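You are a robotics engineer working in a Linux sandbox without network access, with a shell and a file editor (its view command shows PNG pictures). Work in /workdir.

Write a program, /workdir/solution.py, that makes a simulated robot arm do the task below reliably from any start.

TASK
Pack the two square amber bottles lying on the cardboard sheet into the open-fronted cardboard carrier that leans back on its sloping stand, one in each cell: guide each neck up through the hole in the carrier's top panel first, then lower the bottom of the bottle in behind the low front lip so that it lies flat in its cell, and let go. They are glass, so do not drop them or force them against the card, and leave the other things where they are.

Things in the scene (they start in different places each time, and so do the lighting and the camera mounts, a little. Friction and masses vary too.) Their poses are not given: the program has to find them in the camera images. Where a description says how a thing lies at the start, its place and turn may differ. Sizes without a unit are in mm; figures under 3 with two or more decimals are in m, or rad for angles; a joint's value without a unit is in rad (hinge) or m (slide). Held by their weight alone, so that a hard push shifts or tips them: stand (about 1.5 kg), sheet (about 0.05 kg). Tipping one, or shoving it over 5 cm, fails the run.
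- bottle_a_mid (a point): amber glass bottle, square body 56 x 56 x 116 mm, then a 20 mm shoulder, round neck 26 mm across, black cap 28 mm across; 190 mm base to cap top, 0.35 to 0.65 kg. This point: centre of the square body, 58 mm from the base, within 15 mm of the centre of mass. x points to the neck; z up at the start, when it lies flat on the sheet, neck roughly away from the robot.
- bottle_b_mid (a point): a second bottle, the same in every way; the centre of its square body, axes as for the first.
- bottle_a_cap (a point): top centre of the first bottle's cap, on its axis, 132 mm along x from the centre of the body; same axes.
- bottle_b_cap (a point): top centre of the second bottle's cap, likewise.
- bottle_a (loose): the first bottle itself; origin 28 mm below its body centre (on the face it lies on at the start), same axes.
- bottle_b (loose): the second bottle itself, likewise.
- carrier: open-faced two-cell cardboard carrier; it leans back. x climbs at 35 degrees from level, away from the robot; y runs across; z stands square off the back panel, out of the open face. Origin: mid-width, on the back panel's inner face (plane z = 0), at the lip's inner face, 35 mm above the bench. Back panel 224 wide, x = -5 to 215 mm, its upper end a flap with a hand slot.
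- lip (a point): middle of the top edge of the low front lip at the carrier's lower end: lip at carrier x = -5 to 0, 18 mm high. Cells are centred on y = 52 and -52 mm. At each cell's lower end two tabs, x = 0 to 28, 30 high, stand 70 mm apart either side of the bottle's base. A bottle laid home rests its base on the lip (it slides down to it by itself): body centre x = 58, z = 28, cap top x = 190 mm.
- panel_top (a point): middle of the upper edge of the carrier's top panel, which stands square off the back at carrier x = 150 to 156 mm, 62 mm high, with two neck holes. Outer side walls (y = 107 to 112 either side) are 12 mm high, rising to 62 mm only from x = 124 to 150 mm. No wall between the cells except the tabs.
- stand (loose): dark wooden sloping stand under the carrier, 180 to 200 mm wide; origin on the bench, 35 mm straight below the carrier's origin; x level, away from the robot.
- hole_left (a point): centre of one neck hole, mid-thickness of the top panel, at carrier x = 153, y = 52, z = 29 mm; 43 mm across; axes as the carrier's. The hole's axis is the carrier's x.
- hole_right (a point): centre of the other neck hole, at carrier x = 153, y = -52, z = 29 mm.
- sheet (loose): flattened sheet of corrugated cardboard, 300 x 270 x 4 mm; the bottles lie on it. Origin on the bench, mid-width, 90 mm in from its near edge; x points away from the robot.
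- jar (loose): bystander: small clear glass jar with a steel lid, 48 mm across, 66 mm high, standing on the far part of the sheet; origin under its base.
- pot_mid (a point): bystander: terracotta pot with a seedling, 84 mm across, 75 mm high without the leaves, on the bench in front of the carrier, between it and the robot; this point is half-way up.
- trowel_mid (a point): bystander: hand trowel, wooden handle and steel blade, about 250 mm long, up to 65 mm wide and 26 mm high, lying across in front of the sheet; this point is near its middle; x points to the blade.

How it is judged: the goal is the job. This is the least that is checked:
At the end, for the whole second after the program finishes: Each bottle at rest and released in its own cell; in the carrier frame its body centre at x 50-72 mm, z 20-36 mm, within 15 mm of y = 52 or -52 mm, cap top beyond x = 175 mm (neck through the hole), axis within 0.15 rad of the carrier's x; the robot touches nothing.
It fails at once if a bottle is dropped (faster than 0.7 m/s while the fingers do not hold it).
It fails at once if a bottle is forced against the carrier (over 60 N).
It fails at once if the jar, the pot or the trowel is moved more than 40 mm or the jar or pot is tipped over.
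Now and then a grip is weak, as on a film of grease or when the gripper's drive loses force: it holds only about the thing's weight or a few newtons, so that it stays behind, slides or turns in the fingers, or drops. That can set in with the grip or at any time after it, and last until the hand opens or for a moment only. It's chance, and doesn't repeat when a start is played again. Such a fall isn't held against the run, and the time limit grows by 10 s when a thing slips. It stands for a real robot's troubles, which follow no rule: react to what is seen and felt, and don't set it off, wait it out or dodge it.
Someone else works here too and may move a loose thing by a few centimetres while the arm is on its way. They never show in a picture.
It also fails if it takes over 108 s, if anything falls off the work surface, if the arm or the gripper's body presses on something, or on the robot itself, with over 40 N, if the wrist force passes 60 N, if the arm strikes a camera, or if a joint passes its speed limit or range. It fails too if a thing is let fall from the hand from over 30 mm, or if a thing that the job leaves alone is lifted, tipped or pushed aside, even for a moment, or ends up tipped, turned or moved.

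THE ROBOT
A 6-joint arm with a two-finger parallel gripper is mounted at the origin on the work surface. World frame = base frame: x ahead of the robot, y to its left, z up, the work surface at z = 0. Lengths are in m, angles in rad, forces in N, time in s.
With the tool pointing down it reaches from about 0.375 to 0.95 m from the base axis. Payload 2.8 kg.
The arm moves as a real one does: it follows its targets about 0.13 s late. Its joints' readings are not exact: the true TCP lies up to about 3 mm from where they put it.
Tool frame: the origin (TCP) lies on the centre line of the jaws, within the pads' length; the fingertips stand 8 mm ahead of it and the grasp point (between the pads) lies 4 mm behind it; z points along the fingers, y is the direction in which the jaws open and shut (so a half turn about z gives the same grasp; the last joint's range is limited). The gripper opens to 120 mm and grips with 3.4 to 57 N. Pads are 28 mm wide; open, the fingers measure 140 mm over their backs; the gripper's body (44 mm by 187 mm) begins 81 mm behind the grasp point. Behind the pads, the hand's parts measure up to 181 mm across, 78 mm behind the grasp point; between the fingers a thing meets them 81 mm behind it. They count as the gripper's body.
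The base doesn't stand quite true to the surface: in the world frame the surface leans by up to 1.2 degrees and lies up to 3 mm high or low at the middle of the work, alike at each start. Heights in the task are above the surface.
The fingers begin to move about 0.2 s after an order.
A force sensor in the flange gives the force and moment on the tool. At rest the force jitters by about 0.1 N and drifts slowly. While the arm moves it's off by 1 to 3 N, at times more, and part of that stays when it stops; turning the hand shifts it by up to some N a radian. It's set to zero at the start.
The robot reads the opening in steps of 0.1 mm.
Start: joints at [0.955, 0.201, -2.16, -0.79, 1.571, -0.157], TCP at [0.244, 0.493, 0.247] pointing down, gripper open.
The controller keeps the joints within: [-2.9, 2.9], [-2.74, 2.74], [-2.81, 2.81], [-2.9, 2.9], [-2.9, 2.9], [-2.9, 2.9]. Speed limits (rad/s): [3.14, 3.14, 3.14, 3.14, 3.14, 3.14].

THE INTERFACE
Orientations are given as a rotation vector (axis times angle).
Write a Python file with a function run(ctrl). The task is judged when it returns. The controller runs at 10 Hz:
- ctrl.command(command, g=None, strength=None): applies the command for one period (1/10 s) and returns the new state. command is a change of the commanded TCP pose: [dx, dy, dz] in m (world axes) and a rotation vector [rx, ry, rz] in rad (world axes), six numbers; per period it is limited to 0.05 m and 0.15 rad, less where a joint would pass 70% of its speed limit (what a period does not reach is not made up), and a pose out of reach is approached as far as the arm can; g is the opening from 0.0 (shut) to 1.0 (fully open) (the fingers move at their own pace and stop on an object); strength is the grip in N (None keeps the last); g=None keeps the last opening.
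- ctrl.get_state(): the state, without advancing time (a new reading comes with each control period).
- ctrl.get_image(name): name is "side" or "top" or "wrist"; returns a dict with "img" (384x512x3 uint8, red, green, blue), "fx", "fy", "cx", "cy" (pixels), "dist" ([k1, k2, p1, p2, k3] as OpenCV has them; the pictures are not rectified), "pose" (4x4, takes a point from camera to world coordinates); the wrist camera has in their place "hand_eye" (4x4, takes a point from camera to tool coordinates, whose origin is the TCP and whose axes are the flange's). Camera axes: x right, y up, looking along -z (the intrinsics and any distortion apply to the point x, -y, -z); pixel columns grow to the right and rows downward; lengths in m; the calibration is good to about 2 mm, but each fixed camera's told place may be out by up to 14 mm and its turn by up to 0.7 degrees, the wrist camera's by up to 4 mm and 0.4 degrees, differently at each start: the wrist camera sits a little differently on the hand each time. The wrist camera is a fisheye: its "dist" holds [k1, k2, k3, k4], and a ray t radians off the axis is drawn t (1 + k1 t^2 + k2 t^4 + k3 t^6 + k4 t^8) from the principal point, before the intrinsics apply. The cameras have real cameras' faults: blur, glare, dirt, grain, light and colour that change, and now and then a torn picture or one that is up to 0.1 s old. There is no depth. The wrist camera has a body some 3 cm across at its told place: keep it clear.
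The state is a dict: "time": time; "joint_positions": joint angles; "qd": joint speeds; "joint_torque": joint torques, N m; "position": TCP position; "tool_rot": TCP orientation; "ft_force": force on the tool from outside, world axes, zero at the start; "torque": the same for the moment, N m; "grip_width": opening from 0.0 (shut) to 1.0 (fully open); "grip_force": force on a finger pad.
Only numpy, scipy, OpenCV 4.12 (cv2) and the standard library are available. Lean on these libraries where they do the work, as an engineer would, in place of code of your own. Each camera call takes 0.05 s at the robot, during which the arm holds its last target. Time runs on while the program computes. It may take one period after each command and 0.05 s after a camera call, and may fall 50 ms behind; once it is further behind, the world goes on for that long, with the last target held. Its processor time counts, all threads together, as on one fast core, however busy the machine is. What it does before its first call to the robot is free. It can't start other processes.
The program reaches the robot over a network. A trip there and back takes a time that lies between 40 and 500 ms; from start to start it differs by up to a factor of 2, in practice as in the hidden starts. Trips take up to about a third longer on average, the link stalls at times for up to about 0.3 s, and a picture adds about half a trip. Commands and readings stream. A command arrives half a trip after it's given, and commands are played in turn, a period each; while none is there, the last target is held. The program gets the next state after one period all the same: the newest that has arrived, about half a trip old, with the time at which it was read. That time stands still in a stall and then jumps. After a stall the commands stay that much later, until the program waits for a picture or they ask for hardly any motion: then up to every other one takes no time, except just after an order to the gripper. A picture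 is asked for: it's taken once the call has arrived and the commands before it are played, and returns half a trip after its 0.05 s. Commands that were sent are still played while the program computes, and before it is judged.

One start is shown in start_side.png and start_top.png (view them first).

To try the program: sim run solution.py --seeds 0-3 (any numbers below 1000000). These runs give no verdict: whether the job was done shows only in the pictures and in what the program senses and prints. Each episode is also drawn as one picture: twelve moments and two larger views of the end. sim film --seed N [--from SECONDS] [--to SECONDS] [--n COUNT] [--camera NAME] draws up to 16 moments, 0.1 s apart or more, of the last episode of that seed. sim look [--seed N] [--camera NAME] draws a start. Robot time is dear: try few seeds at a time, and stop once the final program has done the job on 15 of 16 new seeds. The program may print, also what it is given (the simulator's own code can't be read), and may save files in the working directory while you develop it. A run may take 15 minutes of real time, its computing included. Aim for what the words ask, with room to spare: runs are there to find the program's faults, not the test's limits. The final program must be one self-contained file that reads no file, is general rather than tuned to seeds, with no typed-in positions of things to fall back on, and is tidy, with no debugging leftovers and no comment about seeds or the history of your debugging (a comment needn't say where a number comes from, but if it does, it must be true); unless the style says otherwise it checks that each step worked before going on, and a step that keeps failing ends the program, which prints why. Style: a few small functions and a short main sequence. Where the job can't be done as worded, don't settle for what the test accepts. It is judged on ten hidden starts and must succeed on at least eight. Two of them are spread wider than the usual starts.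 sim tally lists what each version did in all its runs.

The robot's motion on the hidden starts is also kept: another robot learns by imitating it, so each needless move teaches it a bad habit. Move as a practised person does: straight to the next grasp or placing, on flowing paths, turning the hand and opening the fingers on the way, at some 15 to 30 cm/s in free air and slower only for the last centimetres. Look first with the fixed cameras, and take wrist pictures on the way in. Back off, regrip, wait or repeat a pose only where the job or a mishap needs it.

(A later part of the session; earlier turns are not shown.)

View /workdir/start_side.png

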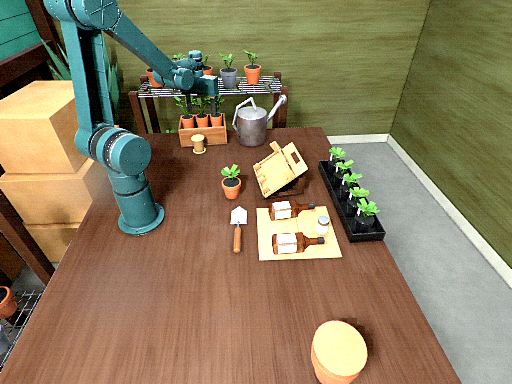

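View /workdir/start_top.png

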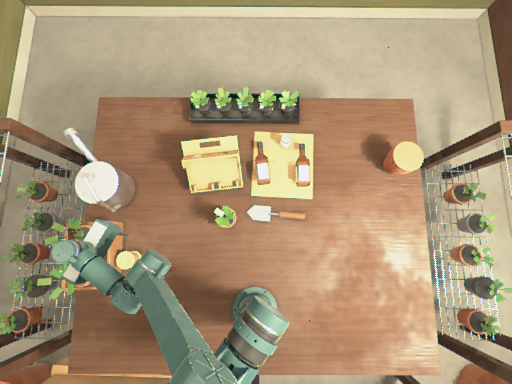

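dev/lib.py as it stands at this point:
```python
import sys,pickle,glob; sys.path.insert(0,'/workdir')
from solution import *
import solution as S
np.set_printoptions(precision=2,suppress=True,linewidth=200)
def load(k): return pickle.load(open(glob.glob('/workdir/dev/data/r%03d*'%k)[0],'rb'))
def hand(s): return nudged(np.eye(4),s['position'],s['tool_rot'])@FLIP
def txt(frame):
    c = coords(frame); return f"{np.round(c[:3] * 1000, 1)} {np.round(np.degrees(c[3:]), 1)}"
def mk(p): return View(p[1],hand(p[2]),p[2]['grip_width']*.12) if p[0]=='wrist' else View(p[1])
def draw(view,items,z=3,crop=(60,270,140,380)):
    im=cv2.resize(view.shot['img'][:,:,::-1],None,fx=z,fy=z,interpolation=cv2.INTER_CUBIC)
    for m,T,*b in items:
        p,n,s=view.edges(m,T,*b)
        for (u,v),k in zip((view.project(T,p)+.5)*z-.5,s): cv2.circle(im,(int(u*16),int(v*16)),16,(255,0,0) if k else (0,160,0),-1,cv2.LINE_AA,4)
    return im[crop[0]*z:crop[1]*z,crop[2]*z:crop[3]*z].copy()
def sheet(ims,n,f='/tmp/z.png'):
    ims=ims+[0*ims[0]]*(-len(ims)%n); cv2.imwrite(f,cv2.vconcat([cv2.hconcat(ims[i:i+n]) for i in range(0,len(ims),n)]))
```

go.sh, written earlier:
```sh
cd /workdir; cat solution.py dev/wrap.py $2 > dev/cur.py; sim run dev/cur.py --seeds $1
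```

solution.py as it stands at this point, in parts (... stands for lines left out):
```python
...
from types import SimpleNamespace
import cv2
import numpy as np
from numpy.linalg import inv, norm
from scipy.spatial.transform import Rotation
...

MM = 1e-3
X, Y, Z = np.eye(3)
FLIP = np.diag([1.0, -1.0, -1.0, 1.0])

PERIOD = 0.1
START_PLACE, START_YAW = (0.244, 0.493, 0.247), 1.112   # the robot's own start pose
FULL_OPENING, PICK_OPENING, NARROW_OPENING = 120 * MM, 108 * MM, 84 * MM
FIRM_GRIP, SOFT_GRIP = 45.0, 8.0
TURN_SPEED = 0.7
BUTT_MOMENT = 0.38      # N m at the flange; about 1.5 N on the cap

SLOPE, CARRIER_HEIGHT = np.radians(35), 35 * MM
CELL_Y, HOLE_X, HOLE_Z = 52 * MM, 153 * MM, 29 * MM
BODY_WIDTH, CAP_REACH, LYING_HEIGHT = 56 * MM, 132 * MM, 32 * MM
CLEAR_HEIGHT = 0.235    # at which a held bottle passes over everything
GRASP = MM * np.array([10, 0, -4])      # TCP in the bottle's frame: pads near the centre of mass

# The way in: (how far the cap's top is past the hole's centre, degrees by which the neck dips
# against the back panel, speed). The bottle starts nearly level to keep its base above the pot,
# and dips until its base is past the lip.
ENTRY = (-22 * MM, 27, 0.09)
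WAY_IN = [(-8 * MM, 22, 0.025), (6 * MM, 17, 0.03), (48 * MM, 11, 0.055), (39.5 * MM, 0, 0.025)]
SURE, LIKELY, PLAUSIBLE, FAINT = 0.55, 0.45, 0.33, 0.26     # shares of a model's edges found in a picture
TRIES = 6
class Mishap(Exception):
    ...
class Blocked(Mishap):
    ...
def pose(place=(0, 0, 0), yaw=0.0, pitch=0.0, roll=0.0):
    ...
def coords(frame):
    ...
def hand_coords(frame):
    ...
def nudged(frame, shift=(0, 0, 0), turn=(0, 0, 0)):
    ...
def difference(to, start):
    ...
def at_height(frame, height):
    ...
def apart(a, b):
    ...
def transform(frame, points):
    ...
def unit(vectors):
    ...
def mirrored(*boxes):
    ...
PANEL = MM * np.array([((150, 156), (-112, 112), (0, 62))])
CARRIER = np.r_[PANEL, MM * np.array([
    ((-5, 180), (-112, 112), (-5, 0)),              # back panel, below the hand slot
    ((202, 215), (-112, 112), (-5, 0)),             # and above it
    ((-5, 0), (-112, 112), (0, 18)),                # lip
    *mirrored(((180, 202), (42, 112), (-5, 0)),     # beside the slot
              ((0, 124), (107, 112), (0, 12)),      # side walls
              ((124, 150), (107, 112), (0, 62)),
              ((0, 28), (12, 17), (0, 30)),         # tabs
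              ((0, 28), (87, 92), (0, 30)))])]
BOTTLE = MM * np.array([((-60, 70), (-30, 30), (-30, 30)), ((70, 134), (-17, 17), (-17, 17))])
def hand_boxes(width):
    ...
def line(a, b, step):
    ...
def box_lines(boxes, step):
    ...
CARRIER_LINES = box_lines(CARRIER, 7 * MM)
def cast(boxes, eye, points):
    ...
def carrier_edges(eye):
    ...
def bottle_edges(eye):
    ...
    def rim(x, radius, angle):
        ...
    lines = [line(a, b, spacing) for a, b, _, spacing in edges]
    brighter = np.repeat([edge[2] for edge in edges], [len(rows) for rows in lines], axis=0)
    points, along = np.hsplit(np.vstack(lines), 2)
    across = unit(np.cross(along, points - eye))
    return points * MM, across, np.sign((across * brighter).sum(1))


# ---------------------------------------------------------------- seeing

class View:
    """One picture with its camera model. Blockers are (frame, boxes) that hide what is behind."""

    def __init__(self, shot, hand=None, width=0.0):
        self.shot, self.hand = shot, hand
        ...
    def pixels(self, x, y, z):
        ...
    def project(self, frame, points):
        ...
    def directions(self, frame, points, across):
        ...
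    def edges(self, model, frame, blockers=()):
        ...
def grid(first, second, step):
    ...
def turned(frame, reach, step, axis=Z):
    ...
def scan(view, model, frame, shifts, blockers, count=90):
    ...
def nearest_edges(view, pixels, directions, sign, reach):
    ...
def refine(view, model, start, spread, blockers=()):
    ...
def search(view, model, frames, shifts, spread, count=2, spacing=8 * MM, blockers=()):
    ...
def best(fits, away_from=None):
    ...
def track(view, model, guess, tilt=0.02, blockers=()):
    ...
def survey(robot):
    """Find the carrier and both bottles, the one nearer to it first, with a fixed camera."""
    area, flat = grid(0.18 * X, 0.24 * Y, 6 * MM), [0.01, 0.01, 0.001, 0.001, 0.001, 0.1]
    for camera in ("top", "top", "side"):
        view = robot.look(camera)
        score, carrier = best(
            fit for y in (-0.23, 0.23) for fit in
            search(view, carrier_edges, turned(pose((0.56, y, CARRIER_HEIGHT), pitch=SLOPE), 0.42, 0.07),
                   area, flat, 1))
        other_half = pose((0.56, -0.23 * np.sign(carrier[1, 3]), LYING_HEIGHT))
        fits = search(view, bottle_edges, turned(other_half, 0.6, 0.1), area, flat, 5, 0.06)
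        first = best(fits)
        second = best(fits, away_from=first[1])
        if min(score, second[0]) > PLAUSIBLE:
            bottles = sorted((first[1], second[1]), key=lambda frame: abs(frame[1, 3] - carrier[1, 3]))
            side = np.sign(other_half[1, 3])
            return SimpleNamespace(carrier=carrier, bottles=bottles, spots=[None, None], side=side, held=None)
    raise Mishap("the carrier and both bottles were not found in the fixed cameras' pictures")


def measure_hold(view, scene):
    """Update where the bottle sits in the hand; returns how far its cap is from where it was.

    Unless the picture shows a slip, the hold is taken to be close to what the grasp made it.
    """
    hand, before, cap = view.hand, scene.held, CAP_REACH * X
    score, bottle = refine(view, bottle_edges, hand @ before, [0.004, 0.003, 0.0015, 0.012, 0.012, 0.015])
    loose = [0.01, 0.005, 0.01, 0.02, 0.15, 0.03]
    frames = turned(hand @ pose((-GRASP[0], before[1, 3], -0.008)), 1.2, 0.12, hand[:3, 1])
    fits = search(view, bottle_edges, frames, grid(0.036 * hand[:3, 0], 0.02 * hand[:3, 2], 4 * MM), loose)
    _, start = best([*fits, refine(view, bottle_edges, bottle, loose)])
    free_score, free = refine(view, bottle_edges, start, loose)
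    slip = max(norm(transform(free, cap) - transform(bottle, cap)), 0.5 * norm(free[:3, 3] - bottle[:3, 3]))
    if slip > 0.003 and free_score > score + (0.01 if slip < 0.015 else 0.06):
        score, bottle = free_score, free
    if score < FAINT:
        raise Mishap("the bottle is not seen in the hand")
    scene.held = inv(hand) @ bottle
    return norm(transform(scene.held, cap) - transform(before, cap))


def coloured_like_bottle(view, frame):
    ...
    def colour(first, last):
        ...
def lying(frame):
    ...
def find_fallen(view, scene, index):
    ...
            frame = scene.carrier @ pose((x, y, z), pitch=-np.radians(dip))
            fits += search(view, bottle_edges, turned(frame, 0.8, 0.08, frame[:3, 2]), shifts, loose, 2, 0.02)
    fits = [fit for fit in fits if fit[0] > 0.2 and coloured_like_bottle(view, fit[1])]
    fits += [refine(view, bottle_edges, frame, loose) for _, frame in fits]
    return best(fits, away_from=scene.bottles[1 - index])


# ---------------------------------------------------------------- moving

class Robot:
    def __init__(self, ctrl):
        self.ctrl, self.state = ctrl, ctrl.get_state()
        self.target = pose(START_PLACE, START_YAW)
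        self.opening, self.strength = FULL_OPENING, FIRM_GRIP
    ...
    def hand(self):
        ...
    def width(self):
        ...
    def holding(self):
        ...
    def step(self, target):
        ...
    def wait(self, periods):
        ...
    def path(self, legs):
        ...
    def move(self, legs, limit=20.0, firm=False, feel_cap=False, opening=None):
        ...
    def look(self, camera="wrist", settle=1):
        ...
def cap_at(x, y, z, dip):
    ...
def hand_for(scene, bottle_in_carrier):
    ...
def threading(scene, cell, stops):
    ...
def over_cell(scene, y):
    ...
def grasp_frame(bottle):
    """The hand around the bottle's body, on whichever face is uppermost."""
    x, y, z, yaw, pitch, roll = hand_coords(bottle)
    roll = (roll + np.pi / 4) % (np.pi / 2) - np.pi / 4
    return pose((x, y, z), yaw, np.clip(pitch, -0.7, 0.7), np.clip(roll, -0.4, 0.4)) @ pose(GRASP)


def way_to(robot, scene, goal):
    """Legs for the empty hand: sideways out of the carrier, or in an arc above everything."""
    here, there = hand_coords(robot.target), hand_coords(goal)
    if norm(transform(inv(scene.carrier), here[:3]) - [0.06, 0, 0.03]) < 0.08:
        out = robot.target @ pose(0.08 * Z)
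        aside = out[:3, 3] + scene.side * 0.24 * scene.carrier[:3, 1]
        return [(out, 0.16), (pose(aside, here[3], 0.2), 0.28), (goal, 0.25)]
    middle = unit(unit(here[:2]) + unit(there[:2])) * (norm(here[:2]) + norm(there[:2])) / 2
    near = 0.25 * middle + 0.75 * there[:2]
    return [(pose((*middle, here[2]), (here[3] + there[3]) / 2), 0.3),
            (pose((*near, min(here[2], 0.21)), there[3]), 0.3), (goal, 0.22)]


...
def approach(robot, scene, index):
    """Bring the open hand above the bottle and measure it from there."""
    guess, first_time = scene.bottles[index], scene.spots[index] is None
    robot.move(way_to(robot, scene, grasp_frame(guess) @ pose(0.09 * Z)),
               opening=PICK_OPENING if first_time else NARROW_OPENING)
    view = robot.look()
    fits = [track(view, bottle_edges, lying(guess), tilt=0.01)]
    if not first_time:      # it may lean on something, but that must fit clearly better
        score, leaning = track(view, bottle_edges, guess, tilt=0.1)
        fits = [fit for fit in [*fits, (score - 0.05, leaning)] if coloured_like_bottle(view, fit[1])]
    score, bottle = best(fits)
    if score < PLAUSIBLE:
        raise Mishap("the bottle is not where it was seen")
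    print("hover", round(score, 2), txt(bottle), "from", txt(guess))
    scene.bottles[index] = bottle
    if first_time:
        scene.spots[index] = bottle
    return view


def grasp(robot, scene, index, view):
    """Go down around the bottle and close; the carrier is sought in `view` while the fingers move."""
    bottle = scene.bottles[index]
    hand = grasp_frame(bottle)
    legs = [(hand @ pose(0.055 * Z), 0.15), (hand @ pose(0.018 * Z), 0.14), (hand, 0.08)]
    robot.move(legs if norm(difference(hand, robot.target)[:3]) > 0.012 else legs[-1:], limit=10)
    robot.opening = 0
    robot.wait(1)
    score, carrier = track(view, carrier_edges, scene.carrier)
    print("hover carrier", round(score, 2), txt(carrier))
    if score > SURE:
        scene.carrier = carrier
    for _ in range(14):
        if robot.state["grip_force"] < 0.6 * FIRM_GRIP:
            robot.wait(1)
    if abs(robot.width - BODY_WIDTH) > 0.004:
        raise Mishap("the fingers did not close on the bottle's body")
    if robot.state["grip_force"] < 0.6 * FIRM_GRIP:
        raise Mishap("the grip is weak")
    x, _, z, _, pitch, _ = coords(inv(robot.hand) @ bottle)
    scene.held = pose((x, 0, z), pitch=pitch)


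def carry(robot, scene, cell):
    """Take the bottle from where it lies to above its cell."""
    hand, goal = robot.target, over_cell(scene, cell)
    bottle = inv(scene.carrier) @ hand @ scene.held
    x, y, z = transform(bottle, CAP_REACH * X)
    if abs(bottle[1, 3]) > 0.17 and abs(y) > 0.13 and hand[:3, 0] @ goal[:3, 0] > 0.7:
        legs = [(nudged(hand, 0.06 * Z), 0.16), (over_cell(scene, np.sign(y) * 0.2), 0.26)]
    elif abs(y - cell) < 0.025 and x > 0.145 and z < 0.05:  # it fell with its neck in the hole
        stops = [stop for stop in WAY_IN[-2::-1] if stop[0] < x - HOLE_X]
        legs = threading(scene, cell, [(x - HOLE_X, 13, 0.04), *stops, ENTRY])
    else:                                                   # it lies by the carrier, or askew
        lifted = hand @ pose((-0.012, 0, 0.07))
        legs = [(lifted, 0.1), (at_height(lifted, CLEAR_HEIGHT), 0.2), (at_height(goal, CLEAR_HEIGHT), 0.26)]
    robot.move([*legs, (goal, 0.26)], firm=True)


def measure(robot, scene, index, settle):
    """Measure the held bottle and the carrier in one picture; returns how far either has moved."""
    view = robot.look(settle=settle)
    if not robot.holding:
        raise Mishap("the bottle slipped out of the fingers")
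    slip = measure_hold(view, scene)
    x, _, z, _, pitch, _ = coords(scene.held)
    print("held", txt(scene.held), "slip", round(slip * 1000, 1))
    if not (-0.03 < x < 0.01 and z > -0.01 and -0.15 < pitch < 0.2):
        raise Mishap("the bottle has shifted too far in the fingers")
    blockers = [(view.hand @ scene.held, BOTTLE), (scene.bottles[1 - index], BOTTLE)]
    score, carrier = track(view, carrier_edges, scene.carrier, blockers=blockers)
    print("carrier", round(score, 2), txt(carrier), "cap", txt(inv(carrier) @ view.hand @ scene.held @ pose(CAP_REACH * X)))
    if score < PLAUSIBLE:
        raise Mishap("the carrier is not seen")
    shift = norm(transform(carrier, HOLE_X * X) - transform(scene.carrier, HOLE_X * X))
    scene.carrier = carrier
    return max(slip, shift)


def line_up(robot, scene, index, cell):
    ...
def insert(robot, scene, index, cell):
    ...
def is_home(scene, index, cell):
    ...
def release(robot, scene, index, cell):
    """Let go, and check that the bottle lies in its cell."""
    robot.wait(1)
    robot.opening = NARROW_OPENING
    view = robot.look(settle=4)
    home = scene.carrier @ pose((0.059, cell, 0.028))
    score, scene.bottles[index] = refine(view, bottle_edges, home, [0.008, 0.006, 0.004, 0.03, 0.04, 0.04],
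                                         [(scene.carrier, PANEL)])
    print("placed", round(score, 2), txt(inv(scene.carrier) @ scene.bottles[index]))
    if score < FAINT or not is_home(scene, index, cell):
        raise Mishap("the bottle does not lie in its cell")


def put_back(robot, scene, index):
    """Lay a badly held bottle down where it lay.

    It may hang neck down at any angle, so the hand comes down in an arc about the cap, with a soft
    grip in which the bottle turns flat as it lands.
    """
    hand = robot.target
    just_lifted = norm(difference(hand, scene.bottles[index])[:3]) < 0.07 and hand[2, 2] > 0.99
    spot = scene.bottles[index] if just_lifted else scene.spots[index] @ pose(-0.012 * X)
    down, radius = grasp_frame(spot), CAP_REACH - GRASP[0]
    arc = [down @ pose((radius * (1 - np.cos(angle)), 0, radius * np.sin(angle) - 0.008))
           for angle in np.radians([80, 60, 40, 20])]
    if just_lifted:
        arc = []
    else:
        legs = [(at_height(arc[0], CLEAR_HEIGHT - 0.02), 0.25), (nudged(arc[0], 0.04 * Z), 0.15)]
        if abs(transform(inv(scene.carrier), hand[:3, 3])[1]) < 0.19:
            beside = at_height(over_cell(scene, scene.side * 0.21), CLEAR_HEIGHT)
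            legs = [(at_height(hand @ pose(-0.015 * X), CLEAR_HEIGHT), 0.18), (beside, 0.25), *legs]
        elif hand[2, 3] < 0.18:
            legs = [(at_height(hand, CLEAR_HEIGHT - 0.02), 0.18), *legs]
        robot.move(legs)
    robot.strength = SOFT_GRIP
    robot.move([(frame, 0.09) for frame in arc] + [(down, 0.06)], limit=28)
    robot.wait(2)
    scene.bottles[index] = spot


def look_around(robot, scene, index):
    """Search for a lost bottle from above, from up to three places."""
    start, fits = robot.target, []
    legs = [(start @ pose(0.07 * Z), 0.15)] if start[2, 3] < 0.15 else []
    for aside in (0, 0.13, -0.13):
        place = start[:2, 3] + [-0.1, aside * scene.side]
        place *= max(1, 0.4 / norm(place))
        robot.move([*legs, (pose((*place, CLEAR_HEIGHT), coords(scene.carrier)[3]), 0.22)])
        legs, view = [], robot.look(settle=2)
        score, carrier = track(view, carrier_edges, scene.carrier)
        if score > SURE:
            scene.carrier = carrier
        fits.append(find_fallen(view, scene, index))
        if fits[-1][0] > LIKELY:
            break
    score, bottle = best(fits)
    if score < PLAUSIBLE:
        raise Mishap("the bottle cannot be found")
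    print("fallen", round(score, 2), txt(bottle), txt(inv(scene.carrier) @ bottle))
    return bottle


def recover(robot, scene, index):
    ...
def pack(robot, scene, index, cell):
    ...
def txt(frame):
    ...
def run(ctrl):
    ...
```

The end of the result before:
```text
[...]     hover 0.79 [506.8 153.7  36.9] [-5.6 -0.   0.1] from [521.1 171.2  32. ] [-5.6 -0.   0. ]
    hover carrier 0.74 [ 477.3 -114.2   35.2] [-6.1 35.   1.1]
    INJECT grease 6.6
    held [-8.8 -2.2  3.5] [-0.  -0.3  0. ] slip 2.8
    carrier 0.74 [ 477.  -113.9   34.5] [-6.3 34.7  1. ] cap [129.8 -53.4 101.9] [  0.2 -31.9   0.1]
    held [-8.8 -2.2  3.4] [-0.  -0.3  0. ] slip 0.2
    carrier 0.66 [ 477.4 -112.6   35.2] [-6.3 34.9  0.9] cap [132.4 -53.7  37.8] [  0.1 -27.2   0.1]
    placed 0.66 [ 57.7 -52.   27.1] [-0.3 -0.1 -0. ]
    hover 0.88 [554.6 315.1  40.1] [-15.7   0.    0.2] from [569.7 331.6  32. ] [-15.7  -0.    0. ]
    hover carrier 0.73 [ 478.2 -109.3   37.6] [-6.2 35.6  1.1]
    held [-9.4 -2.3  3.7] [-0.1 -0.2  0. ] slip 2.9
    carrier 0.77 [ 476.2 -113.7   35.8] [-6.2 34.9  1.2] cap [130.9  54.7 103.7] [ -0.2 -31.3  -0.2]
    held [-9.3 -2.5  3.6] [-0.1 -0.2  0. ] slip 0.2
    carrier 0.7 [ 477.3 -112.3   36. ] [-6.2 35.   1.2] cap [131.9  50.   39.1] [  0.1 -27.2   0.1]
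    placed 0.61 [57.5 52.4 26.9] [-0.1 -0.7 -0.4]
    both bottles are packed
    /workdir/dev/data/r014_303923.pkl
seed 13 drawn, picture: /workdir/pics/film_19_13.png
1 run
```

```bash
cd /workdir; sim film --seed 11 --from 36.4 --to 43.76 --n 8 --camera wrist
```

View /workdir/pics/film_18_11.png

```text
picture: /workdir/pics/part_2_11.png
```

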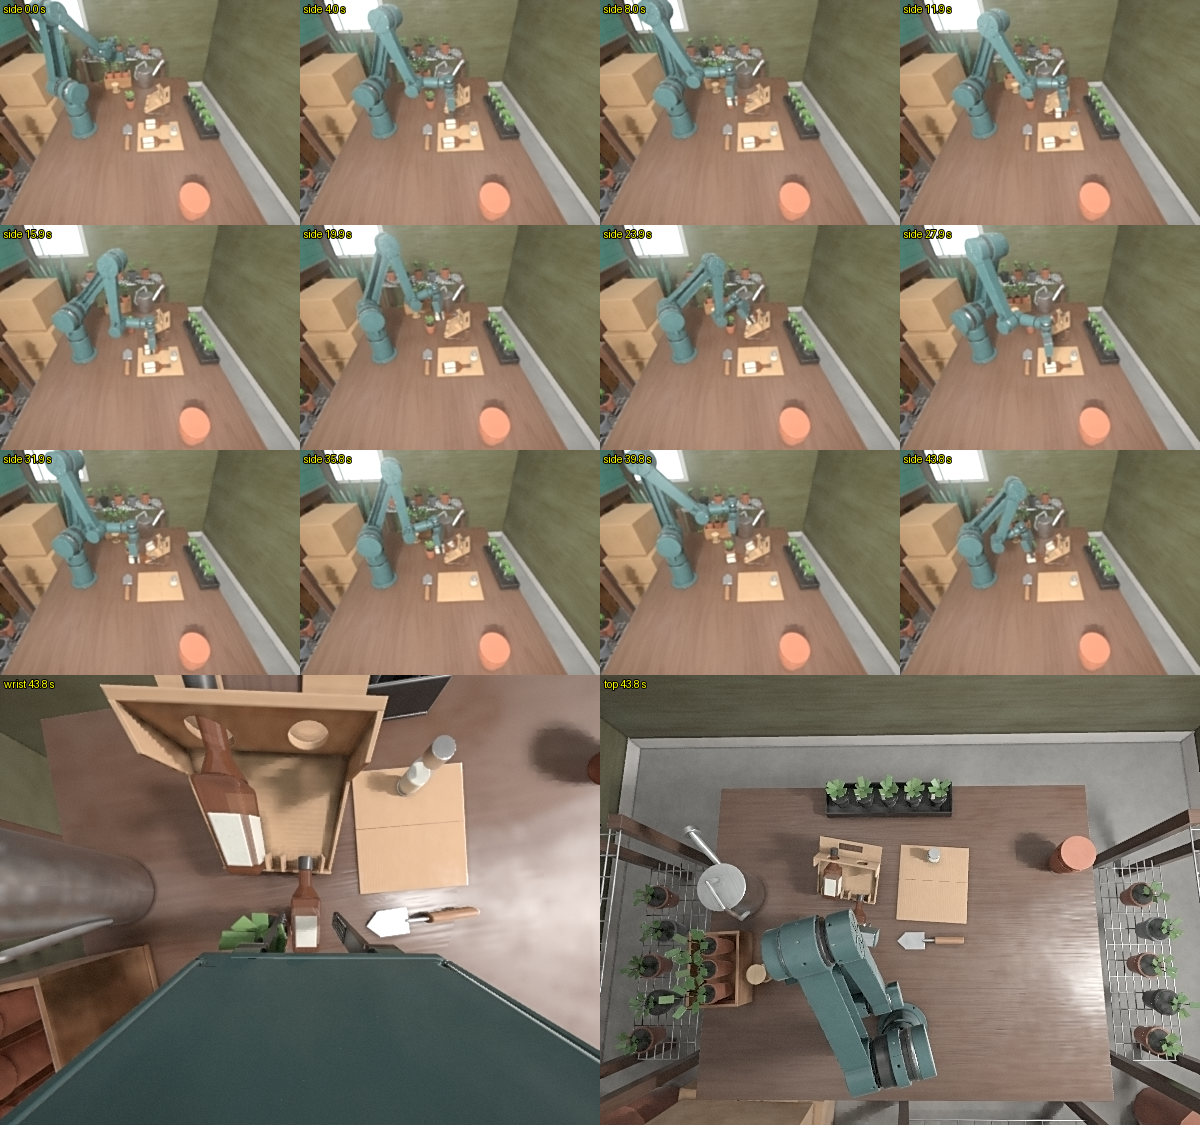

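```bash
cd /workdir; python3 - <<'E'
exec(open('dev/ed.py').read())
rep("FULL_OPENING, PICK_OPENING, NARROW_OPENING = 120 * MM, 108 * MM, 84 * MM","FULL_OPENING, PICK_OPENING, RELEASE_OPENING, REPICK_OPENING = 120 * MM, 108 * MM, 84 * MM, 74 * MM")
rep("    robot.opening = NARROW_OPENING\n","    robot.opening = RELEASE_OPENING\n")
s=s.replace("NARROW_OPENING","REPICK_OPENING")
rep("CLEAR_HEIGHT = 0.235","POT_RADIUS, POT_HEIGHT = 42 * MM, 75 * MM\nCLEAR_HEIGHT = 0.235")
rep('''# ---------------------------------------------------------------- seeing''','''def pot_edges(eye):
    """The rim, seen from above: its outer edge, and its inner edge against the dark soil."""
    angles = np.linspace(0, 2 * np.pi, 48, endpoint=False)
    out = np.tile(np.c_[np.cos(angles), np.sin(angles), 0 * angles], (2, 1))
    points = out * np.repeat([POT_RADIUS, POT_RADIUS - 6 * MM], 48)[:, None]
    across = unit(np.cross(np.cross(Z, out), points - eye))
    return points, across, np.sign((across * out).sum(1)) * np.repeat([0, 1], 48)


# ---------------------------------------------------------------- seeing''')
rep('''# ---------------------------------------------------------------- moving''','''def find_pot(view, scene):
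    """The pot's rim, somewhere before the carrier, or None if it is out of sight."""
    before = at_height(lying(scene.carrier) @ pose(-0.15 * X), POT_HEIGHT)
    score, rim = best(search(view, pot_edges, [before], grid(0.08 * X, 0.12 * Y, 3 * MM),
                             [0.005, 0.005, 0.005, 0.02, 0.02, 0.02], 4, 0.015))
    return (score, rim)


# ---------------------------------------------------------------- moving''')
save()
E
cd dev; cat > t20.py <<'E'
from lib import *
C0=pose((.5314,.1705,.0402),*np.radians([-11.4,34.4,1.4])); C1=pose((.5573,.1912,.038),*np.radians([-8.8,34.5,1.2])); C6=pose((.571,.2225,.042),*np.radians([-15.2,34.7,1.4])); C3=pose((.521,-.2477,.032),*np.radians([-8.3,34.5,1.4]))
J=[(10,i,C0) for i in (4,5,7,8,10,11)]+[(11,i,C1) for i in (4,5,12,13,17)]+[(6,6,C6),(6,7,C6),(13,6,C3),(13,7,C3),(13,4,C3)]
ims=[]
for k,i,C in J:
    v=mk(load(k)[1][i]); s,T=find_pot(v,SimpleNamespace(carrier=C)); print(k,i,round(s,2),txt(T))
    im=draw(v,[(pot_edges,T)],2,(60,270,130,380)); cv2.putText(im,f'{k},{i} {s:.2f}',(5,20),0,.7,(0,255,255),2); ims.append(im)
sheet(ims,4)
E
python3 t20.py
```

View /tmp/z.png

```text
10 4 0.65 [381.1 222.8  77.2] [-11.4   0.1  -0.1]
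10 5 0.56 [384.6 223.6  79. ] [-11.4   0.   -0.1]
10 7 0.62 [381.9 219.4  75.7] [-11.4  -0.2   0.1]
10 8 0.61 [384.3 219.8  75.9] [-11.4  -0.4   0.3]
10 10 0.53 [384.4 222.   78.6] [-11.4   0.1   0. ]
10 11 0.27 [361.  121.8  79.8] [-11.4  -0.2   0.1]
11 4 0.62 [417.2 198.2  76.6] [-8.8  0.1 -0. ]
11 5 0.0 [418.  202.1  75. ] [-8.8 -0.   0. ]
11 12 0.63 [414.9 211.5  76.4] [-8.8 -0.3 -0.1]
11 13 0.06 [331.3 140.4  76.5] [-8.8  0.   0. ]
11 17 0.84 [414.8 212.7  79.6] [-8.8 -0.   0.2]
6 6 0.71 [368.4 190.5  78.3] [-15.2  -0.1  -0.3]
6 7 0.27 [395.6 262.   74.8] [-15.2   0.    0. ]
13 6 0.45 [ 334.5 -276.    76.1] [-8.3 -0.2  0. ]
13 7 0.56 [ 392.7 -193.5   76. ] [-8.3 -0.1  0.1]
13 4 0.82 [ 390.9 -200.5   72.8] [-8.4 -0.6  0.5]
```

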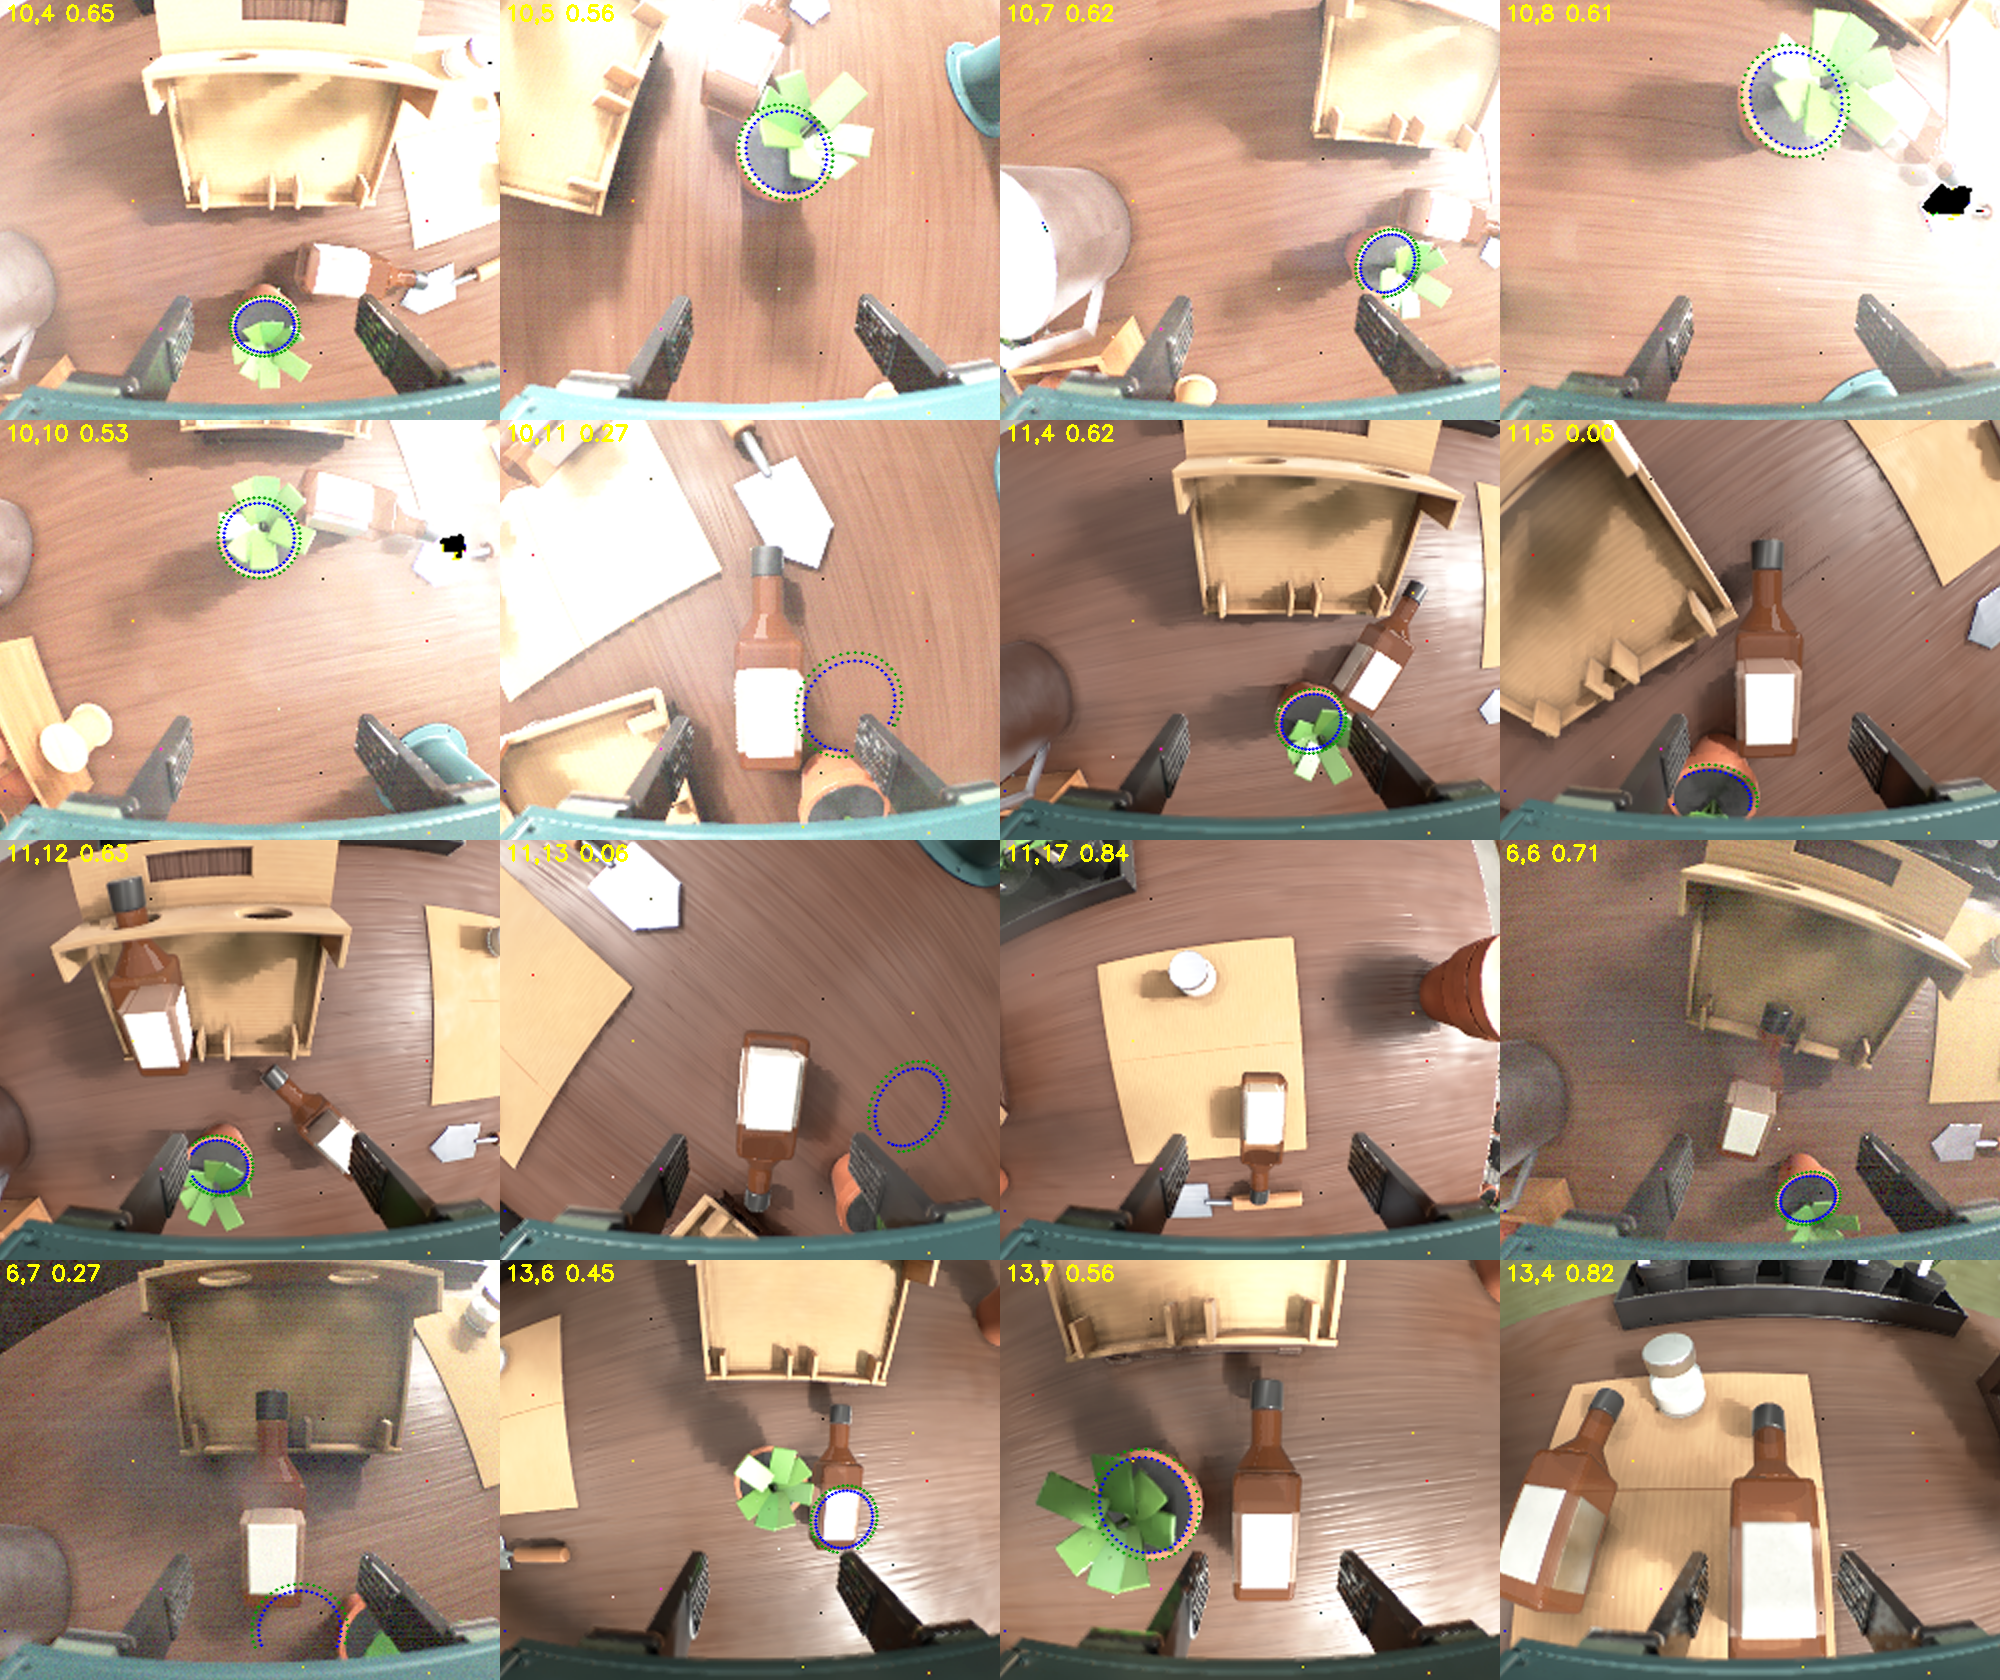

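```bash
cd /workdir; python3 - <<'E'
exec(open('dev/ed.py').read())
rep('''"""The pot's rim, somewhere before the carrier, or None if it is out of sight."""''','''"""Note where the pot's rim is, if the view shows it. A falling bottle may have shifted it."""''')
rep("    return (score, rim)\n","    if score > 0.5:\n        scene.pot = rim[:3, 3]\n")
rep("side=side, held=None)","side=side,\n                                   held=None, pot=None)")
rep("pose((-GRASP[0], before[1, 3], -0.008))","pose((*before[:2, 3], -0.008))")
rep("-0.03 < x < 0.01","-0.05 < x < 0.01")
rep('''def way_to(''','''def clear_of_pot(hand, pot):
    """Slide a grasp along the bottle's body until the fingers pass the pot's rim, as far as they can."""
    if pot is None:
        return hand
    x, y, _ = transform(inv(hand), pot)
    slides = MM * np.array([0, 12, 22, 32, -12, -24, -36, -46])
    gaps = np.hypot(np.maximum(abs(x - slides) - 0.014, 0), max(abs(y) - REPICK_OPENING / 2 - 0.013, 0)) - POT_RADIUS
    return hand @ pose(slides[np.argmax(np.minimum(gaps, 0.008))] * X)


def way_to(''')
rep('''        fits = [fit for fit in [*fits, (score - 0.05, leaning)] if coloured_like_bottle(view, fit[1])]
''','''        fits = [fit for fit in [*fits, (score - 0.05, leaning)] if coloured_like_bottle(view, fit[1])]
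        find_pot(view, scene)
''')
rep('''        fits.append(find_fallen(''','''        find_pot(view, scene)
        fits.append(find_fallen(''')
rep('''    hand = grasp_frame(bottle)
    legs = [(hand @ pose(0.055 * Z), 0.15), (hand @ pose(0.018 * Z), 0.14), (hand, 0.08)]
''','''    hand = clear_of_pot(grasp_frame(bottle), scene.pot)
    if apart(bottle, scene.spots[index]) < 0.05:
        legs = [(hand @ pose(0.055 * Z), 0.15), (hand @ pose(0.018 * Z), 0.14), (hand, 0.08)]
    else:       # it fell among other things: go slowly enough to stop at a touch
        legs = [(hand @ pose(0.075 * Z), 0.1), (hand, 0.035)]
''')
rep('''        lifted = hand @ pose((-0.012, 0, 0.07))
''','''        away = 0 if scene.pot is None else -0.012 * np.sign(transform(inv(hand), scene.pot)[1])
        lifted = hand @ pose((-0.012, away, 0.07))
''')
rep('''    down, radius = grasp_frame(spot), CAP_REACH - GRASP[0]
''','''    along = scene.held[0, 3]
    down, radius = grasp_frame(spot) @ pose(-(along + GRASP[0]) * X), CAP_REACH + along
''')
rep("print(\"fallen\", round(score, 2),","print(\"fallen\", scene.pot, round(score, 2),")
save()
E
cd dev; echo "PLAN={1:('drop',6.9,0.4)}" > h2.py; echo "PLAN={0:('drop',7.4,0.4),2:('drop',3.2,0.4),1:('drop',8.1,0.4)}" > h3.py; cd ..; bash dev/go.sh 11 dev/h2.py; bash dev/go.sh 14 dev/h3.py
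```

```text
seed 11: stopped at 38.18 s: the force at the wrist passed 60 N (38.18 s, 5.13 s of it while the program computed)
  peaks (forces smoothed over 0.04 s; joint_speed as a share of its limit): {'wrist_N': 61.65, 'joint_speed': 0.6}
  printed:
    top [474.7 210.3  35.2] [-11.2  35.    0. ]
    hover 0.79 [495.1 -39.2  29.3] [-0.2  0.1 -0. ] from [480.8 -35.   32. ] [ 0.8 -0.   0. ]
    hover carrier 0.72 [485.8 205.6  37.4] [-11.3  34.1   0.6]
    held [-8.4 -1.5  2. ] [ 0.2 -0.7  0. ] slip 4.3
    carrier 0.73 [485.3 207.9  37.9] [-11.2  34.5   0.6] cap [129.7  47.3  96.3] [  0.  -33.1   0.1]
    held [-8.3 -1.7  1.5] [ 0.2 -0.9  0. ] slip 1.0
    carrier 0.71 [486.6 206.6  37.9] [-11.4  34.8   0.8] cap [131.5  53.5  38.1] [  0.1 -27.5  -0.2]
    placed 0.67 [58.9 52.3 25.2] [-0.1 -0.  -0.2]
    hover 0.81 [ 471.2 -214.3   25.6] [ 1.2 -0.1 -0. ] from [ 451.4 -205.2   32. ] [ 0.5 -0.   0. ]
    hover carrier 0.72 [486.1 201.9  37. ] [-11.2  33.9   0.4]
    held [-7.8 -1.7  5.4] [0.1 0.2 0.1] slip 3.1
    carrier 0.74 [485.6 207.3  36.6] [-11.5  34.4   0.4] cap [134.5 -59.1 101.4] [  0.4 -32.1   0.3]
    held [-7.6 -1.5  5.8] [0.  0.2 0.1] slip 0.4
    carrier 0.69 [486.6 206.5  37.3] [-11.4  34.7   0.6] cap [132.1 -51.   38.8] [ -0.3 -27.3  -0.3]
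    INJECT drop 27.0
    bottle 2, try 1: the bottle slipped out of the fingers 27.9333
    fallen [0.33986368 0.24091357 0.07598359] 0.46 [687.5 239.7  30.6] [79.6 -1.1 -4.8] [ 156.6   71.8 -116.5] [91.4 -1.3 28.9]
seed 11 drawn, picture: /workdir/pics/film_20_11.png
1 run
seed 14: ran (73.72 s, 6.28 s of it while the program computed)
  peaks (forces smoothed over 0.04 s; joint_speed as a share of its limit): {'wrist_N': 16.79, 'joint_speed': 0.64}
  printed:
    top [ 521.2 -215.3   35. ] [ 8.5 35.  -0. ]
    hover 0.74 [570.4 123.2  35. ] [-3.   0.1  0.2] from [568.4 140.1  32. ] [-2.5 -0.   0. ]
    hover carrier 0.69 [ 516.8 -233.5   29. ] [ 7.4 35.5  1.2]
    held [-9.4 -1.   4.1] [ 0.  -0.2  0.1] slip 1.2
    carrier 0.76 [ 516.6 -230.7   32.1] [ 7.1 34.8  1.6] cap [126.5 -53.1 101. ] [  0.2 -31.5  -0.3]
    held [-9.1 -1.1  3.8] [ 0.  -0.3  0.1] slip 0.6
    carrier 0.68 [ 517.  -229.7   32.1] [ 7.1 34.8  1.6] cap [132.6 -52.9  38.7] [  0.  -27.1   0. ]
    INJECT drop 12.7
    bottle 1, try 1: the bottle slipped out of the fingers 13.55
    fallen [ 0.37729208 -0.24373693  0.07356245] 0.62 [ 411.6 -306.8   35.3] [14.4 10.8  2.9] [-92.1 -62.   67.2] [  7.1 -23.6   5.9]
    hover 0.63 [ 412.5 -306.7   34.1] [15.  12.6  1.6] from [ 411.6 -306.8   35.3] [14.4 10.8  2.9]
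    hover carrier 0.74 [ 516.2 -228.7   30.2] [ 6.8 35.1  1.8]
    held [-40.9  -0.    6.6] [-0.4 -2.1 -0.3] slip 2.8
    carrier 0.7 [ 517.4 -229.    30.9] [ 7.2 34.8  1.3] cap [126.6 -54.2 101.9] [ -0.7 -33.7  -0.3]
    held [-40.7  -0.3   7. ] [-0.4 -2.1 -0.3] slip 0.6
    carrier 0.69 [ 516.9 -229.5   32.2] [ 7.  34.8  1.6] cap [133.  -51.3  38.3] [ -0.  -26.9  -0.3]
    INJECT drop 30.2
    placed 0.74 [ 57.9 -53.3  26.8] [-0.4 -0.3  0. ]
    hover 0.83 [562.5 302.5  38. ] [5.3 0.1 0.2] from [549.1 314.8  32. ] [ 7.6 -0.   0. ]
    hover carrier 0.73 [ 515.6 -229.7   30.6] [ 6.8 35.4  1.8]
    INJECT drop 39.4
    held [-13.4  -2.4 -34.7] [-0.7 -3.3 -0.8] slip 46.8
    bottle 2, try 1: the bottle has shifted too far in the fingers 39.9167
    bottle 2, try 2: the bottle slipped out of the fingers 40.4917
    fallen [ 0.37789094 -0.24386038  0.073818  ] 0.57 [ 390.1 -155.6   38.5] [-1.8 10.2 -3.4] [-90.2  90.4  69.1] [-10.3 -24.  -10.6]
    hover 0.45 [ 390.9 -153.1   37.9] [-10.3   0.2   0.1] from [ 390.1 -155.6   38.5] [-1.8 10.2 -3.4]
    hover carrier 0.65 [ 517.4 -229.3   32.2] [ 7.3 35.4  1.2]
    held [37.1 -0.   3.8] [ 1.3 11.2  0.9] slip 25.3
    bottle 2, try 3: the bottle has shifted too far in the fingers 51.625
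    quick 0.82 [553.  301.3  36.3] [5.2 0.  0.2]
    hover carrier 0.72 [ 516.5 -231.    31.1] [ 7.8 35.8  1.1]
    held [-7.4 -1.2  5. ] [0.1 0.3 0.1] slip 3.0
    carrier 0.78 [ 516.1 -229.8   31.3] [ 7.  34.8  1.8] cap [130.1  52.9 104.6] [  0.6 -30.6  -0.2]
    held [-7.2 -1.4  5.4] [0.2 0.4 0.3] slip 0.5
    carrier 0.73 [ 516.1 -229.6   32.4] [ 7.  34.8  1.9] cap [132.6  51.9  38.2] [  0.  -26.9   0.1]
    placed 0.66 [58.1 52.8 24.7] [ 0.1 -0.3 -0.3]
    both bottles are packed
    /workdir/dev/data/r015_307842.pkl
seed 14 drawn, picture: /workdir/pics/film_21_14.png
1 run
```

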